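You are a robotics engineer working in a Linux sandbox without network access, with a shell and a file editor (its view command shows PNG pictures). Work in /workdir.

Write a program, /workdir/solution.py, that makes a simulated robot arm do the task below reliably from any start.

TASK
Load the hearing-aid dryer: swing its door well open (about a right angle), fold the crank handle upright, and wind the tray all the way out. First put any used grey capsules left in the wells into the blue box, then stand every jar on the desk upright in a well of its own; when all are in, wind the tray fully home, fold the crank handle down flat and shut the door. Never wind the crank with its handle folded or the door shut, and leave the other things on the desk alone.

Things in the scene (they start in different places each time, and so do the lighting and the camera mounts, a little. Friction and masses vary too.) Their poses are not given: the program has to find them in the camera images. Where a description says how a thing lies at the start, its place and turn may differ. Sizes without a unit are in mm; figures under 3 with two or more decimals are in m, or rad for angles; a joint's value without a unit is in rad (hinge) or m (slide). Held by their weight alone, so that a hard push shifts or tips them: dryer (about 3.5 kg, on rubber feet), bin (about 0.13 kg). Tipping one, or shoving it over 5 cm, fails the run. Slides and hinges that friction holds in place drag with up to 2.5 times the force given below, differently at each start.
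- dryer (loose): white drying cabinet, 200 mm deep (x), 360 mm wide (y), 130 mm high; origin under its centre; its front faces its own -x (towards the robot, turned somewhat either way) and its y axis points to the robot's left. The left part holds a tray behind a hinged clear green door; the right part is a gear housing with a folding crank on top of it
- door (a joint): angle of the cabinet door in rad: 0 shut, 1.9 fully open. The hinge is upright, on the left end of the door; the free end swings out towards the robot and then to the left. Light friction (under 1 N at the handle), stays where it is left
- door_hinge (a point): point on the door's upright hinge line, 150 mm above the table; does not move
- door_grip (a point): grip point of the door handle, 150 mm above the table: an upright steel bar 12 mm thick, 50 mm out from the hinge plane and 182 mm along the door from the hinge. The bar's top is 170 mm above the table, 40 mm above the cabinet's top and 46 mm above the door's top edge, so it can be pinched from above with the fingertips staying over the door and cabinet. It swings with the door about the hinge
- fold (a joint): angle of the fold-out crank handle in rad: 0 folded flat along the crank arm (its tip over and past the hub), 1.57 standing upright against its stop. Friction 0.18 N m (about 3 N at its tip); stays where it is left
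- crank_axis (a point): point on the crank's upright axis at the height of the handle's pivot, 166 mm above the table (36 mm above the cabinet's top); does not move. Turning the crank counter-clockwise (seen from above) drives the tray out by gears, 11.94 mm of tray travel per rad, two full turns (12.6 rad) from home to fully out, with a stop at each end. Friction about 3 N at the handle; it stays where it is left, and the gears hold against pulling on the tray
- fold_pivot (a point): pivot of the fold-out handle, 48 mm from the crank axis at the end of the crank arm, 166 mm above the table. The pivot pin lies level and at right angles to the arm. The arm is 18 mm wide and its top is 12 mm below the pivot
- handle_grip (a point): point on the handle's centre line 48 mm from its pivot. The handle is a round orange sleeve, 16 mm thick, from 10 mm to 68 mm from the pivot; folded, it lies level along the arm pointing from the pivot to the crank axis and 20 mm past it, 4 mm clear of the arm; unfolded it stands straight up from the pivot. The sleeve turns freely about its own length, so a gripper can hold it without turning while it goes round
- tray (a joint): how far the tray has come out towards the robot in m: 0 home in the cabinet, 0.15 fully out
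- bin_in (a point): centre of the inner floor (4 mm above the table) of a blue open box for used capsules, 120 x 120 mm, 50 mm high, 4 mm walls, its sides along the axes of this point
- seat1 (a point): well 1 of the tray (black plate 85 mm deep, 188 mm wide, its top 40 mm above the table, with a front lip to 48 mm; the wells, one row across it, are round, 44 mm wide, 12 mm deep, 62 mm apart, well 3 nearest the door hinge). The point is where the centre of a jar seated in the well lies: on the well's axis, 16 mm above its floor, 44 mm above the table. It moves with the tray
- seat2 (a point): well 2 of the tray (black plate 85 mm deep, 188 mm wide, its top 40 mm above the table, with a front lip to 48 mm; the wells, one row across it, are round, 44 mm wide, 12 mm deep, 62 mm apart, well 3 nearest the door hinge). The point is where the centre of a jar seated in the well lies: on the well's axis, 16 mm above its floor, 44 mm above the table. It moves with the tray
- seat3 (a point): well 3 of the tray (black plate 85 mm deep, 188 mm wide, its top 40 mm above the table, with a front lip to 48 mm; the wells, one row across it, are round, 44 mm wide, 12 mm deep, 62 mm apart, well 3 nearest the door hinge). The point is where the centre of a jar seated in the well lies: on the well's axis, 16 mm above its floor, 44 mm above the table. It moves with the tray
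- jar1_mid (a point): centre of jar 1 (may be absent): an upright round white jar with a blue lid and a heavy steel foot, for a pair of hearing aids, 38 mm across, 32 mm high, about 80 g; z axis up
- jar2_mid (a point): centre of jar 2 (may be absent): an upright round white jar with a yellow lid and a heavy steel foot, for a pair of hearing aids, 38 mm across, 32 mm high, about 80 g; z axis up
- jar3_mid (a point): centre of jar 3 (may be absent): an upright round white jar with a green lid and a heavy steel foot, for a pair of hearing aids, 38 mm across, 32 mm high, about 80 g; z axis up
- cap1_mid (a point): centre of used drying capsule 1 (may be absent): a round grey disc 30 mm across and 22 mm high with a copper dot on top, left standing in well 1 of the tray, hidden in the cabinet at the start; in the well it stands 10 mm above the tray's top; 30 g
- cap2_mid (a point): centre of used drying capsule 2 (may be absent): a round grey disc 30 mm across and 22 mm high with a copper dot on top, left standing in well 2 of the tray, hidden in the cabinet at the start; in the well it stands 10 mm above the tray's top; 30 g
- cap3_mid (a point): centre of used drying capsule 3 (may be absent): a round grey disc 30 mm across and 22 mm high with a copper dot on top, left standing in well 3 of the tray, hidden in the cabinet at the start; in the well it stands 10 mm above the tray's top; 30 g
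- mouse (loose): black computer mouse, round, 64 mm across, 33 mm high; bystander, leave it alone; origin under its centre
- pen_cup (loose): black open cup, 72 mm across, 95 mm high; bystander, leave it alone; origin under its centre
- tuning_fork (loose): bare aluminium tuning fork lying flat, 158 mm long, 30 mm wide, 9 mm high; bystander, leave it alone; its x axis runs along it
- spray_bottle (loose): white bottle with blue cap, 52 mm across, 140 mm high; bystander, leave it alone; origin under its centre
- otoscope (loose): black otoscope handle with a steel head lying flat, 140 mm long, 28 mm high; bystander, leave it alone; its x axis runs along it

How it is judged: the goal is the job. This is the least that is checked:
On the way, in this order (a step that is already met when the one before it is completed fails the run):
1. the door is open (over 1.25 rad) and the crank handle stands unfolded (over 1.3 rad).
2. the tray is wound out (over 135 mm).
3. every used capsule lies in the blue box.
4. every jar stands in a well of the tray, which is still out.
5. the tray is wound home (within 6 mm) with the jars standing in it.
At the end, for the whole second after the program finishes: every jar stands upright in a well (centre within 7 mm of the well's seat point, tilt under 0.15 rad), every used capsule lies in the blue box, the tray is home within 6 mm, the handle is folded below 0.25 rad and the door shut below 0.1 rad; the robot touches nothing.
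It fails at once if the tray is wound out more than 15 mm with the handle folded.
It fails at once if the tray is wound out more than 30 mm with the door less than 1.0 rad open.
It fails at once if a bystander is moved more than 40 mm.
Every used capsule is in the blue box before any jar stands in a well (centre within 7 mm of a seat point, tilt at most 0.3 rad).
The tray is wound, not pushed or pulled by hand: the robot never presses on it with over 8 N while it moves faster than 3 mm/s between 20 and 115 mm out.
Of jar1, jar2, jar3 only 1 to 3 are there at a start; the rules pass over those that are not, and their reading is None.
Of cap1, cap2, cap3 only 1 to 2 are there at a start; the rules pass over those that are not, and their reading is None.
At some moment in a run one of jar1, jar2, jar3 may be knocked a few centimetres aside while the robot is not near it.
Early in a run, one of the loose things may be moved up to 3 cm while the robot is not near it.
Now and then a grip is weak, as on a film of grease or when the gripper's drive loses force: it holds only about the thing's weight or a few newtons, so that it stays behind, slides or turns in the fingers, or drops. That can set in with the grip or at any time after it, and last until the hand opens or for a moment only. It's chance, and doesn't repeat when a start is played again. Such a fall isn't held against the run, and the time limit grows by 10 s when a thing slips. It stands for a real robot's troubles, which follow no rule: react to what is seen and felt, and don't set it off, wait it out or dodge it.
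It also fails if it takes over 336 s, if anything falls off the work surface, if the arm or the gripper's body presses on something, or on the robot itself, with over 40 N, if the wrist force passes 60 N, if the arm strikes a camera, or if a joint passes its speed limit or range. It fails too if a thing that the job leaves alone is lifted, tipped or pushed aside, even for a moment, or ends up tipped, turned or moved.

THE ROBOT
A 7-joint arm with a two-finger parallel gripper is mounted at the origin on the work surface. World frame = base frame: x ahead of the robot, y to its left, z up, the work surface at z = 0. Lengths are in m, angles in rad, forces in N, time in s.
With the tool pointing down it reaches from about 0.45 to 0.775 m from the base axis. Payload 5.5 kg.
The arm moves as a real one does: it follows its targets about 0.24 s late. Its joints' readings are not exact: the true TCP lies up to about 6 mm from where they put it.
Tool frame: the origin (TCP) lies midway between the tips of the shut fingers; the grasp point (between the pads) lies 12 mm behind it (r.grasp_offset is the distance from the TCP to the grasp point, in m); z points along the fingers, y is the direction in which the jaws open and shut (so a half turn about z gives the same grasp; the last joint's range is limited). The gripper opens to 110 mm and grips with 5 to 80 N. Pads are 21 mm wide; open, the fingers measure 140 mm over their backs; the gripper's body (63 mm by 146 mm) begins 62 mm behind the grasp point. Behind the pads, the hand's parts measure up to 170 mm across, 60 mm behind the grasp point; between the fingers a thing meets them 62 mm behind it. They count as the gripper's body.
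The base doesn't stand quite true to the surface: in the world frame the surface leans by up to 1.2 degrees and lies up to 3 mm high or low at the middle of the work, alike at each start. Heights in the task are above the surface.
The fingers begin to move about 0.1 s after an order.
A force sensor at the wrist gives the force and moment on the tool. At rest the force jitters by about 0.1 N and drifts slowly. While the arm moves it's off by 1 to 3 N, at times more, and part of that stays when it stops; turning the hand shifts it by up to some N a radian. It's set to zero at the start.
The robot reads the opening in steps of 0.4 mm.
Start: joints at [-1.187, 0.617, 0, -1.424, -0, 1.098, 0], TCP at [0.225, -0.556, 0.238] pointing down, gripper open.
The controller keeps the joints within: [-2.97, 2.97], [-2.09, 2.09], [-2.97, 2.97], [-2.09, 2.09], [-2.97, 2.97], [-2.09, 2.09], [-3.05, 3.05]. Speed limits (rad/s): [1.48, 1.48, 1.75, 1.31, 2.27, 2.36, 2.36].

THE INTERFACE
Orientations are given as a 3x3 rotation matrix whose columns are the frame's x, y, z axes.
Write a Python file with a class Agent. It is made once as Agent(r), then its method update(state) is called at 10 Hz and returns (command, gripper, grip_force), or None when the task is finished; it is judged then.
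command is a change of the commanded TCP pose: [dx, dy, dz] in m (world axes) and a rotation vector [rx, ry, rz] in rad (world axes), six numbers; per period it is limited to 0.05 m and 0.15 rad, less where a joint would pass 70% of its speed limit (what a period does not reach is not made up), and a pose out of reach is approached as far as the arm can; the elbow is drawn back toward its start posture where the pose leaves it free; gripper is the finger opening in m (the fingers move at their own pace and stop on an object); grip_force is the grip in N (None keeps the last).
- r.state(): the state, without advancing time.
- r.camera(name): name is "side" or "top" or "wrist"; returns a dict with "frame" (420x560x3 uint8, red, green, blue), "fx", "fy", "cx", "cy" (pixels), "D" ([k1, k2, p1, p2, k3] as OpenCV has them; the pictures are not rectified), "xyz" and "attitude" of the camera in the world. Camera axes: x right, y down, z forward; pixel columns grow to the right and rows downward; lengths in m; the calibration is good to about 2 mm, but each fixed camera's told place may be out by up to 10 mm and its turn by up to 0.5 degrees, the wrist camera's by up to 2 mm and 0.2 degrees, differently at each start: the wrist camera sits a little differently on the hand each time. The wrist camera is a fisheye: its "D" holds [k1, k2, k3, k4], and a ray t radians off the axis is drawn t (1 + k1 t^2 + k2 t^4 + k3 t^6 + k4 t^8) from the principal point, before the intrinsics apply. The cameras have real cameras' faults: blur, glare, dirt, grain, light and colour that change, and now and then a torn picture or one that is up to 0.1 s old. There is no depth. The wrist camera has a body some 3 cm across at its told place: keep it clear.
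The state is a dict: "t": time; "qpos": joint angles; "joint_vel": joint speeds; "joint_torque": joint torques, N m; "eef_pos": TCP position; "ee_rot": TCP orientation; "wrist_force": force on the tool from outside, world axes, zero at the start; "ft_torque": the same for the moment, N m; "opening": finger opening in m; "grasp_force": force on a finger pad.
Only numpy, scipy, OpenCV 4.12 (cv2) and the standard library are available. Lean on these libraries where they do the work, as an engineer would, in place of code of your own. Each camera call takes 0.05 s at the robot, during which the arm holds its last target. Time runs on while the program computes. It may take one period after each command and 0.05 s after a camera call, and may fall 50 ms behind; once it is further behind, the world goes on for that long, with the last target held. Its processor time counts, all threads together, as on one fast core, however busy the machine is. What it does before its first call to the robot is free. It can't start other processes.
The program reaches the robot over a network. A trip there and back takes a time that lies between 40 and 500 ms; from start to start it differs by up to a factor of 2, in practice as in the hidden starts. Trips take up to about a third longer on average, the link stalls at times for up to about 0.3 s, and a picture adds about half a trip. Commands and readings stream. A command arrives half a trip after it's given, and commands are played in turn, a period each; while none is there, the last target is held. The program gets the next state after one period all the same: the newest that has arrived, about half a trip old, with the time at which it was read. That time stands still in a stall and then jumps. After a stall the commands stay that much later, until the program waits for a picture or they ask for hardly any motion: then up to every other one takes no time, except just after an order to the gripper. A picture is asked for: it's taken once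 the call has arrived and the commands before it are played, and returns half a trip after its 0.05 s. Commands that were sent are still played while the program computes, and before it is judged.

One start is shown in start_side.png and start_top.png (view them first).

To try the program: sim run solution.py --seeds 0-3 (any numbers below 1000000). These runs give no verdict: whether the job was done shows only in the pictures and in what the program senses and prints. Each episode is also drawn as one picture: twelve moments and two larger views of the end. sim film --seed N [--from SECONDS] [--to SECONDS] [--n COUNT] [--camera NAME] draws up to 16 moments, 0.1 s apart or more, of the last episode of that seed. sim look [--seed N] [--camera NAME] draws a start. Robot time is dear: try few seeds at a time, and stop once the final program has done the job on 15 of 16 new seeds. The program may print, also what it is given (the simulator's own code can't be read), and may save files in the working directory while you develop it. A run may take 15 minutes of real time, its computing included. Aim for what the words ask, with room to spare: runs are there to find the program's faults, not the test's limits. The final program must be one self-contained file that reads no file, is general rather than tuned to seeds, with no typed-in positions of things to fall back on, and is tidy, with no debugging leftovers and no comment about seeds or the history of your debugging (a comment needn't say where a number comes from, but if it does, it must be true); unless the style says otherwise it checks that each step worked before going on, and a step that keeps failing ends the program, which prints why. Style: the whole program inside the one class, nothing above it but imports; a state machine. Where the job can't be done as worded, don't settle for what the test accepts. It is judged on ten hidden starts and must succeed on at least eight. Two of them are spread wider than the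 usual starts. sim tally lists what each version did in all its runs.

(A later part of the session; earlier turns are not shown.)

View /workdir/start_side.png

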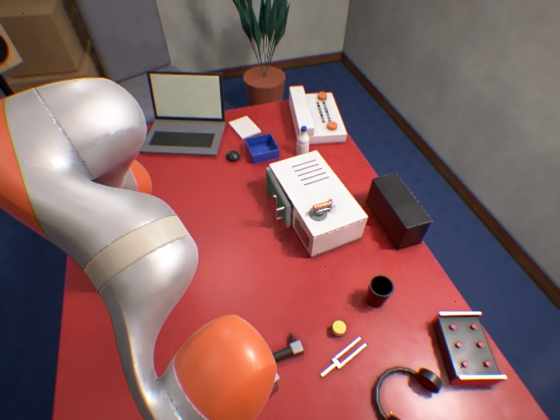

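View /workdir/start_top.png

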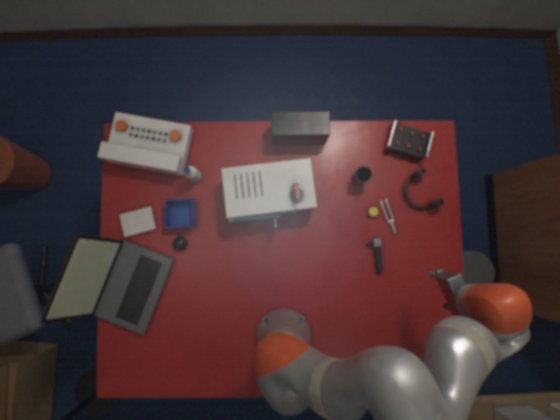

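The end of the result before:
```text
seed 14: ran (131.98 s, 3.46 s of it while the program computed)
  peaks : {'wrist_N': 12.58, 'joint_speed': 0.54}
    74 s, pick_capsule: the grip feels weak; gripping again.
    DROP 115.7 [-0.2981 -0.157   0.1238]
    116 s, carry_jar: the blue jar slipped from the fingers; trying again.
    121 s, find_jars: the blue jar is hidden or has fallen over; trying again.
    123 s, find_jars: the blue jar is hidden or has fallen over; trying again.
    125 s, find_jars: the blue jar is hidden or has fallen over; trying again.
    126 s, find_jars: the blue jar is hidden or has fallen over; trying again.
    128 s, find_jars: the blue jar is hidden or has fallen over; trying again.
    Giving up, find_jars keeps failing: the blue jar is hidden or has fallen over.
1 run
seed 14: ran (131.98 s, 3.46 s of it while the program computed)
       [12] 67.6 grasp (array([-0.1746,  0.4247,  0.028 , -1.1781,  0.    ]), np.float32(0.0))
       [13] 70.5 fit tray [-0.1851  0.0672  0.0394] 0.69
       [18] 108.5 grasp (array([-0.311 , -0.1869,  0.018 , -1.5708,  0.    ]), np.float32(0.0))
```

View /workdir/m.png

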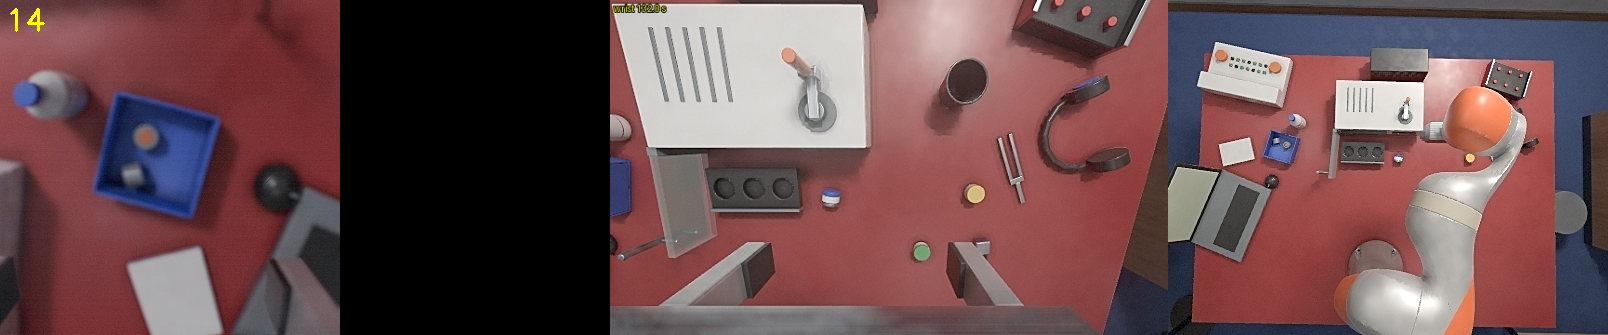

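```bash
cd /workdir && wc -l solution.py && sed -n 1,430p solution.py
```

```bash
cd /workdir && sed -n 431,850p solution.py
```

```bash
cd /workdir && sed -n 851,1300p solution.py
```

```text
1275 solution.py
import cv2
import numpy as np
from scipy.ndimage import uniform_filter1d
from scipy.optimize import least_squares
from scipy.spatial.transform import Rotation


class Agent:
    """Loads the hearing-aid dryer.

    A state machine: each state is a generator that yields one command per period, checks its
    own result and returns the next state. Unless called "world", coordinates are in the dryer's
    frame, whose z = 0 is the desk. A hand pose is (x, y, z, yaw, tilt): the wrist camera sits on
    the side that yaw points to, and tilt leans the hand that way about the jaw axis.
    """

    # Shape of the dryer.
    CABINET = (0.200, 0.360)
    CABINET_TOP = 0.130
    VENTS_Y = (0.030, 0.055, 0.080, 0.105, 0.130)
    HINGE = np.array([-0.100, 0.172])
    BAR = (0.182, 0.050)
    DOOR_OPEN = 1.65
    CRANK = np.array([-0.045, -0.105, 0.166])
    CRANK_ARM = 0.048
    SLEEVE = (0.010, 0.068)
    CRANK_OUT = 4 * np.pi
    GEAR = 0.01194
    TRAY_HOME = np.array([-0.035, 0.067, 0.040])
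    WELL_PITCH = 0.062
    WELL_DEPTH = 0.012

    # Shape of the loose things.
    COLOURS = ("blue", "yellow", "green")
    JAR_RADIUS, JAR_HEIGHT = 0.019, 0.032
    JAR_GRIP = 0.014  # How far below the lid's top the fingertips go.
    CAPSULE_RADIUS, CAPSULE_HEIGHT = 0.015, 0.022
    BOX_SIDE, BOX_HEIGHT = 0.120, 0.050
    BOTTLE_HEIGHT = 0.140

    # The robot.
    PERIOD = 0.1
    SHOULDER = np.array([0.0, 0.0, 0.36])
    WRIST_TO_TCP = 0.2835
    MIN_WRIST_REACH = 0.422
    DESK_LEAN = (-0.009, 0.005)  # Pitch and roll of the desk against the base, from wrist pictures.
    WIDE = 0.110
    SPEED, TURN_RATE = 0.25, 1.1
    CLEAR_HEIGHT = 0.255   # Fingertips over everything on the desk, the upright handle too.
    TRAY_YAW = -np.pi / 2  # Jaws across the row: the hand then fits between door and cabinet.

    MAX_FAILURES = 6

    # ------------------------------------------------------------------ state machine

    def __init__(self, r):
        self.r = r
        self.state = r.state()
        self.sent_pos = np.array(self.state["eef_pos"])
        self.sent_rot = np.array(self.state["ee_rot"])
        self.sent_tilt = 0.0
        self.jaws, self.grip_force = self.WIDE, 20.0
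        self.force_zero = np.zeros(3)
        self.contact = None    # Point and force at which the last guarded move was stopped.

        # The wrist camera's calibration.
        self.mount_error = np.zeros(3)
        self.white_balance = np.ones(3, np.float32)
        self.pad_shots = []

        # The dryer. The crank's angle counts whole turns from home.
        self.set_dryer(np.zeros(4))
        self.door = self.crank = self.fold = 0.0
        self.tray = None        # Centre of the tray's top.
        self.tray_view_height = 0.16

        # The capsules and their box. "Tidy" pictures are taken before any capsule can have fallen.
        self.box = None         # (x, y, yaw).
        self.box_view = None    # Hand pose for looking into the box.
        self.box_pose = None    # Hand pose for letting go in the box's middle.
        self.box_contents = []
        self.bottle = None
        self.tidy_tray, self.tidy_views, self.tidy_fixed = None, [], []
        self.capsules = []      # Tops of the capsules that stand in the wells.
        self.capsule_count = self.boxed = 0

        # The jars, which are told apart by colour.
        self.survey, self.searches = None, 0
        self.jars = {}          # Colour -> lid, for the jars not yet in a well.
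        self.seated = {}        # Colour -> well.
        self.known_jars = set()  # Those seen from close by.
        self.false_lids = []
        self.jar = None         # The one being handled,
        self.jar_origin = None  # the hand pose that took it from the desk,
        self.jar_axis = None    # and its axis in the hand's frame.

        self.failures = {}
        self.step = self.find_dryer
        self.running = self.step()

    def update(self, state):
        self.state = state
        while self.step is not None:
            try:
                return next(self.running), self.jaws, self.grip_force
            except StopIteration as finished:
                self.step = finished.value
                self.running = self.step() if self.step else None
        return None

    def attempt(self):
        """How often the present state has failed."""
        return self.failures.get(self.step.__name__, 0)

    def retry(self, why, then=None):
        """Count a failure of the present state and name the state that recovers from it."""
        name = self.step.__name__
        self.failures[name] = self.attempt() + 1
        if self.failures[name] >= self.MAX_FAILURES:
            print(f"Giving up, {name} keeps failing: {why}.")
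            return None
        print(f"{self.state['t']:.0f} s, {name}: {why}; trying again.")
        return then or self.step

    # ------------------------------------------------------------------ states

    def find_dryer(self):
        self.set_dryer(np.zeros(4))
        self.pad_shots.append(self.shoot("wrist"))
        camera = ("top", "side")[self.attempt() % 2]
        x, y, yaw = self.find_rectangle(self.shoot(camera), "white", self.CABINET,
                                        self.CABINET_TOP, 0.8)
        self.set_dryer([x, y, 0, yaw])
        yield from self.rise(0.30)
        if not (yield from self.survey_dryer()):
            return self.retry("the wrist camera does not see the dryer")
        return self.open_door

    def open_door(self):
        fault = yield from self.swing_door(self.DOOR_OPEN)
        return self.retry(fault) if fault else self.unfold_handle

    def unfold_handle(self):
        fault = yield from self.set_handle(upright=True)
        return self.retry(fault) if fault else self.wind_out

    def wind_out(self):
        fault = yield from self.wind(self.CRANK_OUT)
        self.tray = self.TRAY_HOME - [self.GEAR * self.crank, 0, 0]
        return self.retry(fault) if fault else self.find_box

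    def find_box(self):
        """Find the blue box in a fixed camera, then measure it from above."""
        camera = ("top", "side")[self.attempt() % 2]
        size = (self.BOX_SIDE, self.BOX_SIDE)
        x, y, _ = self.find_rectangle(self.shoot(camera), "blue", size, self.BOX_HEIGHT, 0.8)
        self.box_view = [x, y + 0.01, 0.32, self.TRAY_YAW, 0]
        self.tidy_views = []
        for view in ([-0.14, 0.34, 0.33, self.TRAY_YAW, 0], self.box_view):
            shot = yield from self.look(view)
            self.tidy_views.append((view, shot))
        if not self.fit_box(shot):
            yield from self.look_at_crank()
            return self.retry("the blue box is not found")
        self.tidy_fixed = [self.shoot("top"), self.shoot("side")]
        # Let go low in the box if there is room for the hand, else with its body above all bystanders.
        # Once the spray bottle is placed, other bright patches (glare, paper) do no harm.
        self.bottle = self.find_bottle(shot)
        self.box_pose, crowding = self.choose_grasp(shot, np.r_[self.box[:2], 0.028], 0.04, slack=0.02)
        if crowding > (0 if self.bottle is None else 1):
            self.box_pose[2:] = 0.078, self.TRAY_YAW, 0
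        return self.check_wells

    def check_wells(self):
        """Count the capsules, and go on to the jars only when all are in the box."""
        shot = yield from self.look_at_tray()
        if not shot:
            return self.retry("the tray is not seen where the crank should have brought it")
        self.tidy_tray = self.tidy_tray or shot
        tops = (self.find_capsule_in_well(shot, well) for well in range(3))
        self.capsules = [top for top in tops if top is not None]
        self.capsule_count = max(self.capsule_count, len(self.capsules) + self.boxed, 1)
        if self.capsules:
            return self.pick_capsule
        return self.find_jars if self.boxed == self.capsule_count else self.pick_stray_capsule

    def pick_capsule(self):
        pose = np.r_[self.capsules[0][:2], self.tray[2] + 0.0033, self.TRAY_YAW, 0]
        pose[0] = max(pose[0], self.tray[0] - 0.004)  # Keeps the outer finger off the tray's lip.
        self.jaws = 0.041
        yield from self.move(self.at_height(pose, 0.10), self.at_height(pose, 0.058), speed=0.15)
        fault = yield from self.pick_up(pose, 2 * self.CAPSULE_RADIUS, speed=0.025)
        return self.retry(fault, self.check_wells) if fault else self.box_capsule

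    def pick_stray_capsule(self):
        """Pick up a capsule that has fallen on the tray or on the desk."""
        shot, spot = yield from self.look_for_capsule()
        if spot is None:
            if self.count_boxed((yield from self.look(self.box_view))) <= self.boxed:
                return self.retry("a capsule is missing")
            self.boxed += 1
            return self.check_wells
        pose, crowding = self.choose_grasp(shot, spot, 0.05, (0, 0.45, -0.45))
        if crowding == np.inf:
            return self.retry("there is no room to grip the fallen capsule")
        self.jaws = 0.05
        yield from self.rise(0.20)
        yield from self.move(self.at_height(pose, 0.20))
        yield from self.move(pose + [0, 0, 0.04, 0, 0], speed=0.12)
        fault = yield from self.pick_up(pose, 2 * self.CAPSULE_RADIUS, tolerance=0.011)
        return self.retry(fault, self.check_wells) if fault else self.box_capsule

    def box_capsule(self):
        width = self.state["opening"]
        aside = self.turned([0.02 * (-1) ** self.boxed, 0, 0], 0, 0, self.box_pose[3])
        pose = self.box_pose + np.r_[aside, 0, 0]
        if any(np.linalg.norm(other[:2] - pose[:2]) < 0.06 for other in self.box_contents):
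            pose[2] = max(pose[2], 0.048)
        # The way leads over the open door, and over its taller bar if the box stands far forward.
        start = self.pose()
        height = 0.165 if min(start[0], pose[0]) > self.tray[0] - 0.03 else 0.20
        route = self.at_height(start, height), self.at_height(pose, height), self.at_height(pose, 0.085)
        held = yield from self.travel(*route, speed=0.2, until=lambda: not self.holds(width, 0.01))
        if held:
            yield from self.move(route[-1])
            self.zero_force()
            yield from self.move(pose, speed=0.07, limit=5)
        yield from self.let_go(max(0.04, width + 0.004), 0.2)
        seen = self.count_boxed((yield from self.look(self.box_view)))
        if not held and seen <= self.boxed:
            return self.retry("the capsule slipped from the fingers", self.check_wells)
        self.boxed += 1
        self.failures.clear()
        return self.find_jars if self.boxed == self.capsule_count == 2 else self.check_wells

    def find_jars(self):
        """Search the desk, each time from another side, for jars that are not in a well."""
        self.searches += 1
        yield from self.rise(self.CLEAR_HEIGHT)
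        self.survey = yield from self.look([-0.16, (-0.08, -0.2)[self.searches % 2], 0.40, 0, 0])
        self.jars = self.locate_jars(self.survey, self.tidy_fixed if self.searches == 1 else [])
        missing = self.known_jars - {*self.jars, *self.seated}
        if missing:
            return self.retry(f"the {missing.pop()} jar is hidden or has fallen over")
        if self.jars:
            return self.pick_jar
        return self.wind_home if self.seated else self.retry("no jar is to be seen")

    def pick_jar(self):
        self.jar = min(self.jars, key=lambda colour: np.linalg.norm(self.jars[colour] - self.tray))
        yield from self.rise(self.CLEAR_HEIGHT)
        shot, lid = yield from self.look_at_jar(self.jar, self.jars[self.jar])
        if lid is None:
            if self.jar not in self.known_jars:
                self.false_lids.append(self.jars[self.jar])
            return self.retry(f"the {self.jar} jar is not where it seemed to be", self.find_jars)
        self.known_jars.add(self.jar)
        self.jars[self.jar] = lid
        opening = 0.056
        pose, crowding = self.choose_grasp(shot, lid - [0, 0, self.JAR_GRIP], opening, (0, 0.4))
        if crowding == np.inf:
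            return self.retry(f"there is no room to grip the {self.jar} jar")
        # The slanting view from close by shows that the jar is still there, and how high it stands.
        shot = yield from self.look(self.at_height(pose, 0.18), pose + [0, 0, 0.055, 0, 0], opening=opening)
        closer, quality = self.fit_slanting_lid(shot, lid)
        if quality > 0.6 and np.linalg.norm(closer - lid) < 0.006:
            pose[:3] += closer - lid
        elif not self.covers_desk(shot, lid):
            return self.retry(f"the {self.jar} jar has moved")
        if self.over_tray(lid):
            pose[2] = max(pose[2], self.tray[2] + 0.012)
        else:
            self.jar_origin = pose
        fault = yield from self.pick_up(pose, 2 * self.JAR_RADIUS)
        # The pads square the jar up in the jaws' direction only.
        self.jar_axis = self.leaned_axes(pose)[2] * [1, 0, 1]
        return self.retry(fault) if fault else self.carry_jar

    def carry_jar(self):
        """Bring the jar, upright, over the farthest free well."""
        tilt = max(np.arcsin(self.jar_axis[0]), -0.12)  # Any less would lean the hand on the door.
        if not (yield from self.carry(np.r_[self.well(self.free_well()), self.TRAY_YAW, tilt])):
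            return self.retry(f"the {self.jar} jar slipped from the fingers", self.find_jars)
        return self.seat_jar

    def seat_jar(self):
        """Lower the jar into the well, moving over when the well's rim pushes it aside."""
        well, pose = self.free_well(), self.pose()
        axis = self.leaned_axes(pose) @ self.jar_axis
        lid = pose[:3] + self.JAR_GRIP * axis
        seen, quality = self.fit_slanting_lid(self.shoot("wrist"), lid)
        if quality > 0.6:
            lid[1:] = seen[1:]  # The jar may have slid along the pads.
        pose[:3] += self.well(well) - (lid - self.JAR_HEIGHT * axis)
        rim = pose[2]
        floor = max(rim - self.WELL_DEPTH + 0.001, self.tray[2] + 0.004 + 0.011 * abs(pose[4]))
        yield from self.move(self.at_height(pose, rim + 0.006), speed=0.06)
        self.grip_force = 8  # Lets a jar that meets something slide rather than press.
        for _ in range(3):
            self.zero_force()
            if (yield from self.move(self.at_height(pose, floor), speed=0.009, limit=2)):
                break
            point, push = self.contact
            if point[2] < rim - self.WELL_DEPTH / 2:
                break
            pose[:2] += 0.0035 * push[:2] / np.linalg.norm(push[:2]) * [0.5, 1]
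            yield from self.move(self.at_height(pose, point[2] + 0.004), speed=0.03)
        else:
            return self.retry(f"the {self.jar} jar does not go into its well", self.put_jar_back)
        yield from self.let_go(0.047, 0.10)
        self.seated[self.jar] = well
        del self.jars[self.jar]
        return self.check_jar

    def put_jar_back(self):
        """Stand a jar that sits askew in the fingers on the desk, to grip it afresh."""
        if not (yield from self.carry(self.jar_origin)):
            return self.retry(f"the {self.jar} jar slipped from the fingers", self.find_jars)
        yield from self.move(self.jar_origin + [0, 0, 0.02, 0, 0], speed=0.06)
        self.zero_force()
        yield from self.move(self.jar_origin, speed=0.012, limit=2)
        yield from self.let_go(0.056, 0.10)
        self.jars[self.jar] = self.jar_origin[:3] + [0, 0, self.JAR_GRIP]
        return self.pick_jar

    def check_jar(self):
        shot = yield from self.look_at_tray()
        if not shot:
            return self.retry("the tray is not recognised")
        for colour, well in self.seated.items():
            seat = self.well(well) + [0, 0, self.JAR_HEIGHT - self.WELL_DEPTH]
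            lid, quality = self.fit_lid(shot, seat)
            there = self.stands_out(shot, seat) or np.median(self.ring_values(shot, colour, seat, 0.012)) > 0.05
            if not there or (quality > 0.6 and np.linalg.norm(lid - seat) > 0.0055):
                del self.seated[colour]
                self.jars[colour] = seat
                return self.retry(f"the {colour} jar is not seated", self.pick_jar)
        self.failures.clear()
        if self.jars:
            return self.pick_jar
        return self.wind_home if len(self.seated) == len(self.COLOURS) else self.find_jars

    def wind_home(self):
        yield from self.rise(0.29)
        if not (yield from self.look_at_crank()):
            return self.retry("the crank is not recognised")
        fault = yield from self.wind(0.0)
        return self.retry(fault) if fault else self.fold_handle

    def fold_handle(self):
        fault = yield from self.set_handle(upright=False)
        return self.retry(fault) if fault else self.shut_door

    def shut_door(self):
        fault = yield from self.swing_door(0.0)
        if fault:
            return self.retry(fault)
        print(f"Done: {self.boxed} capsule(s) in the box, {len(self.seated)} jar(s) in the shut dryer.")
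        return None

    # ------------------------------------------------------------------ door and crank
    # These skills return None when they have worked, and otherwise what went wrong.

    def door_point(self, angle, along, out, z):
        s, c = np.sin(angle), np.cos(angle)
        return np.r_[self.HINGE + [-along * s - out * c, -along * c + out * s], z]

    def door_pose(self, angle, z, tilt):
        """Pads around the door's bar at height z, jaws along the bar's way."""
        bar = self.door_point(angle, *self.BAR, z)
        yaw = np.arctan2(*self.BAR) - angle
        return np.r_[bar + self.hand_axes(yaw, tilt)[:, 2] * self.r.grasp_offset, yaw, tilt]

    def look_at_door(self):
        shot = yield from self.look_at_dryer([-0.105, 0.09, 0.38, np.pi / 2, 0])
        if shot:
            self.door = self.measure_door(shot)
        return shot

    def swing_door(self, goal):
        if not (yield from self.look_at_door()):
            return "the dryer is not recognised"
        # The bar passes close to the base: leaning the hand toward the hinge keeps it in reach.
        hinge = self.to_world(np.r_[self.HINGE, 0])
        lack = self.MIN_WRIST_REACH - np.hypot(*hinge[:2]) + np.hypot(*self.BAR)
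        tilt = np.arcsin(np.clip(lack / self.WRIST_TO_TCP, 0, 0.5))
        self.jaws = 0.07
        yield from self.move(self.door_pose(self.door, 0.20, tilt))
        fault = yield from self.take(self.door_pose(self.door, 0.157, tilt), 0.012, 8)
        if not fault:
            angles = self.ramp(self.door, goal, 0.45)
            fault, i = yield from self.guide([self.door_pose(a, 0.157, tilt) for a in angles], 0.012)
            self.door = angles[i]
        yield from self.let_go(0.04, 0.20)
        self.door = self.measure_door((yield from self.look(self.door_pose(self.door, 0.28, 0))))
        if abs(self.door - goal) > 0.07:
            return fault or f"the door stays at {self.door:.2f} rad"
        return None

    def handle_point(self, crank, fold, length):
        reach = self.CRANK_ARM - length * np.cos(fold)
        return self.CRANK + [reach * np.cos(crank), reach * np.sin(crank), length * np.sin(fold)]

    def look_at_crank(self):
        shot = yield from self.look_at_dryer([self.CRANK[0], self.CRANK[1] + 0.04, 0.29, 0, 0])
        return shot is not None and self.measure_crank(shot)

    def set_handle(self, upright):
        if not (yield from self.look_at_crank()):
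            return "the crank is not recognised"
        yaw = (self.crank + np.pi / 2) % np.pi - np.pi / 2
        goal, beyond = (np.pi / 2, 0.075) if upright else (0.0, -0.02)
        # The sleeve swivels between the pads about its tip, so the hand follows the tip's arc.
        offset = [0.003 * np.cos(self.crank), 0.003 * np.sin(self.crank), -0.008]

        def pose(fold):
            return np.r_[self.handle_point(self.crank, fold, self.SLEEVE[1]) + offset, yaw, 0]

        self.jaws = 0.045
        yield from self.move(pose(self.fold) + [0, 0, 0.04, 0, 0])
        fault = yield from self.take(pose(self.fold), 0.016, 12)
        if not fault:
            angles = self.ramp(self.fold, goal + beyond, 0.5)
            fault, _ = yield from self.guide([pose(a) for a in angles], 0.016)
        yield from self.let_go(0.045, self.CLEAR_HEIGHT)
        if not (yield from self.look_at_crank()):
            return "the crank is not recognised"
        if abs(self.fold - goal) > 0.15:
            return fault or f"the handle stays at {self.fold:.2f} rad"
        return None
```

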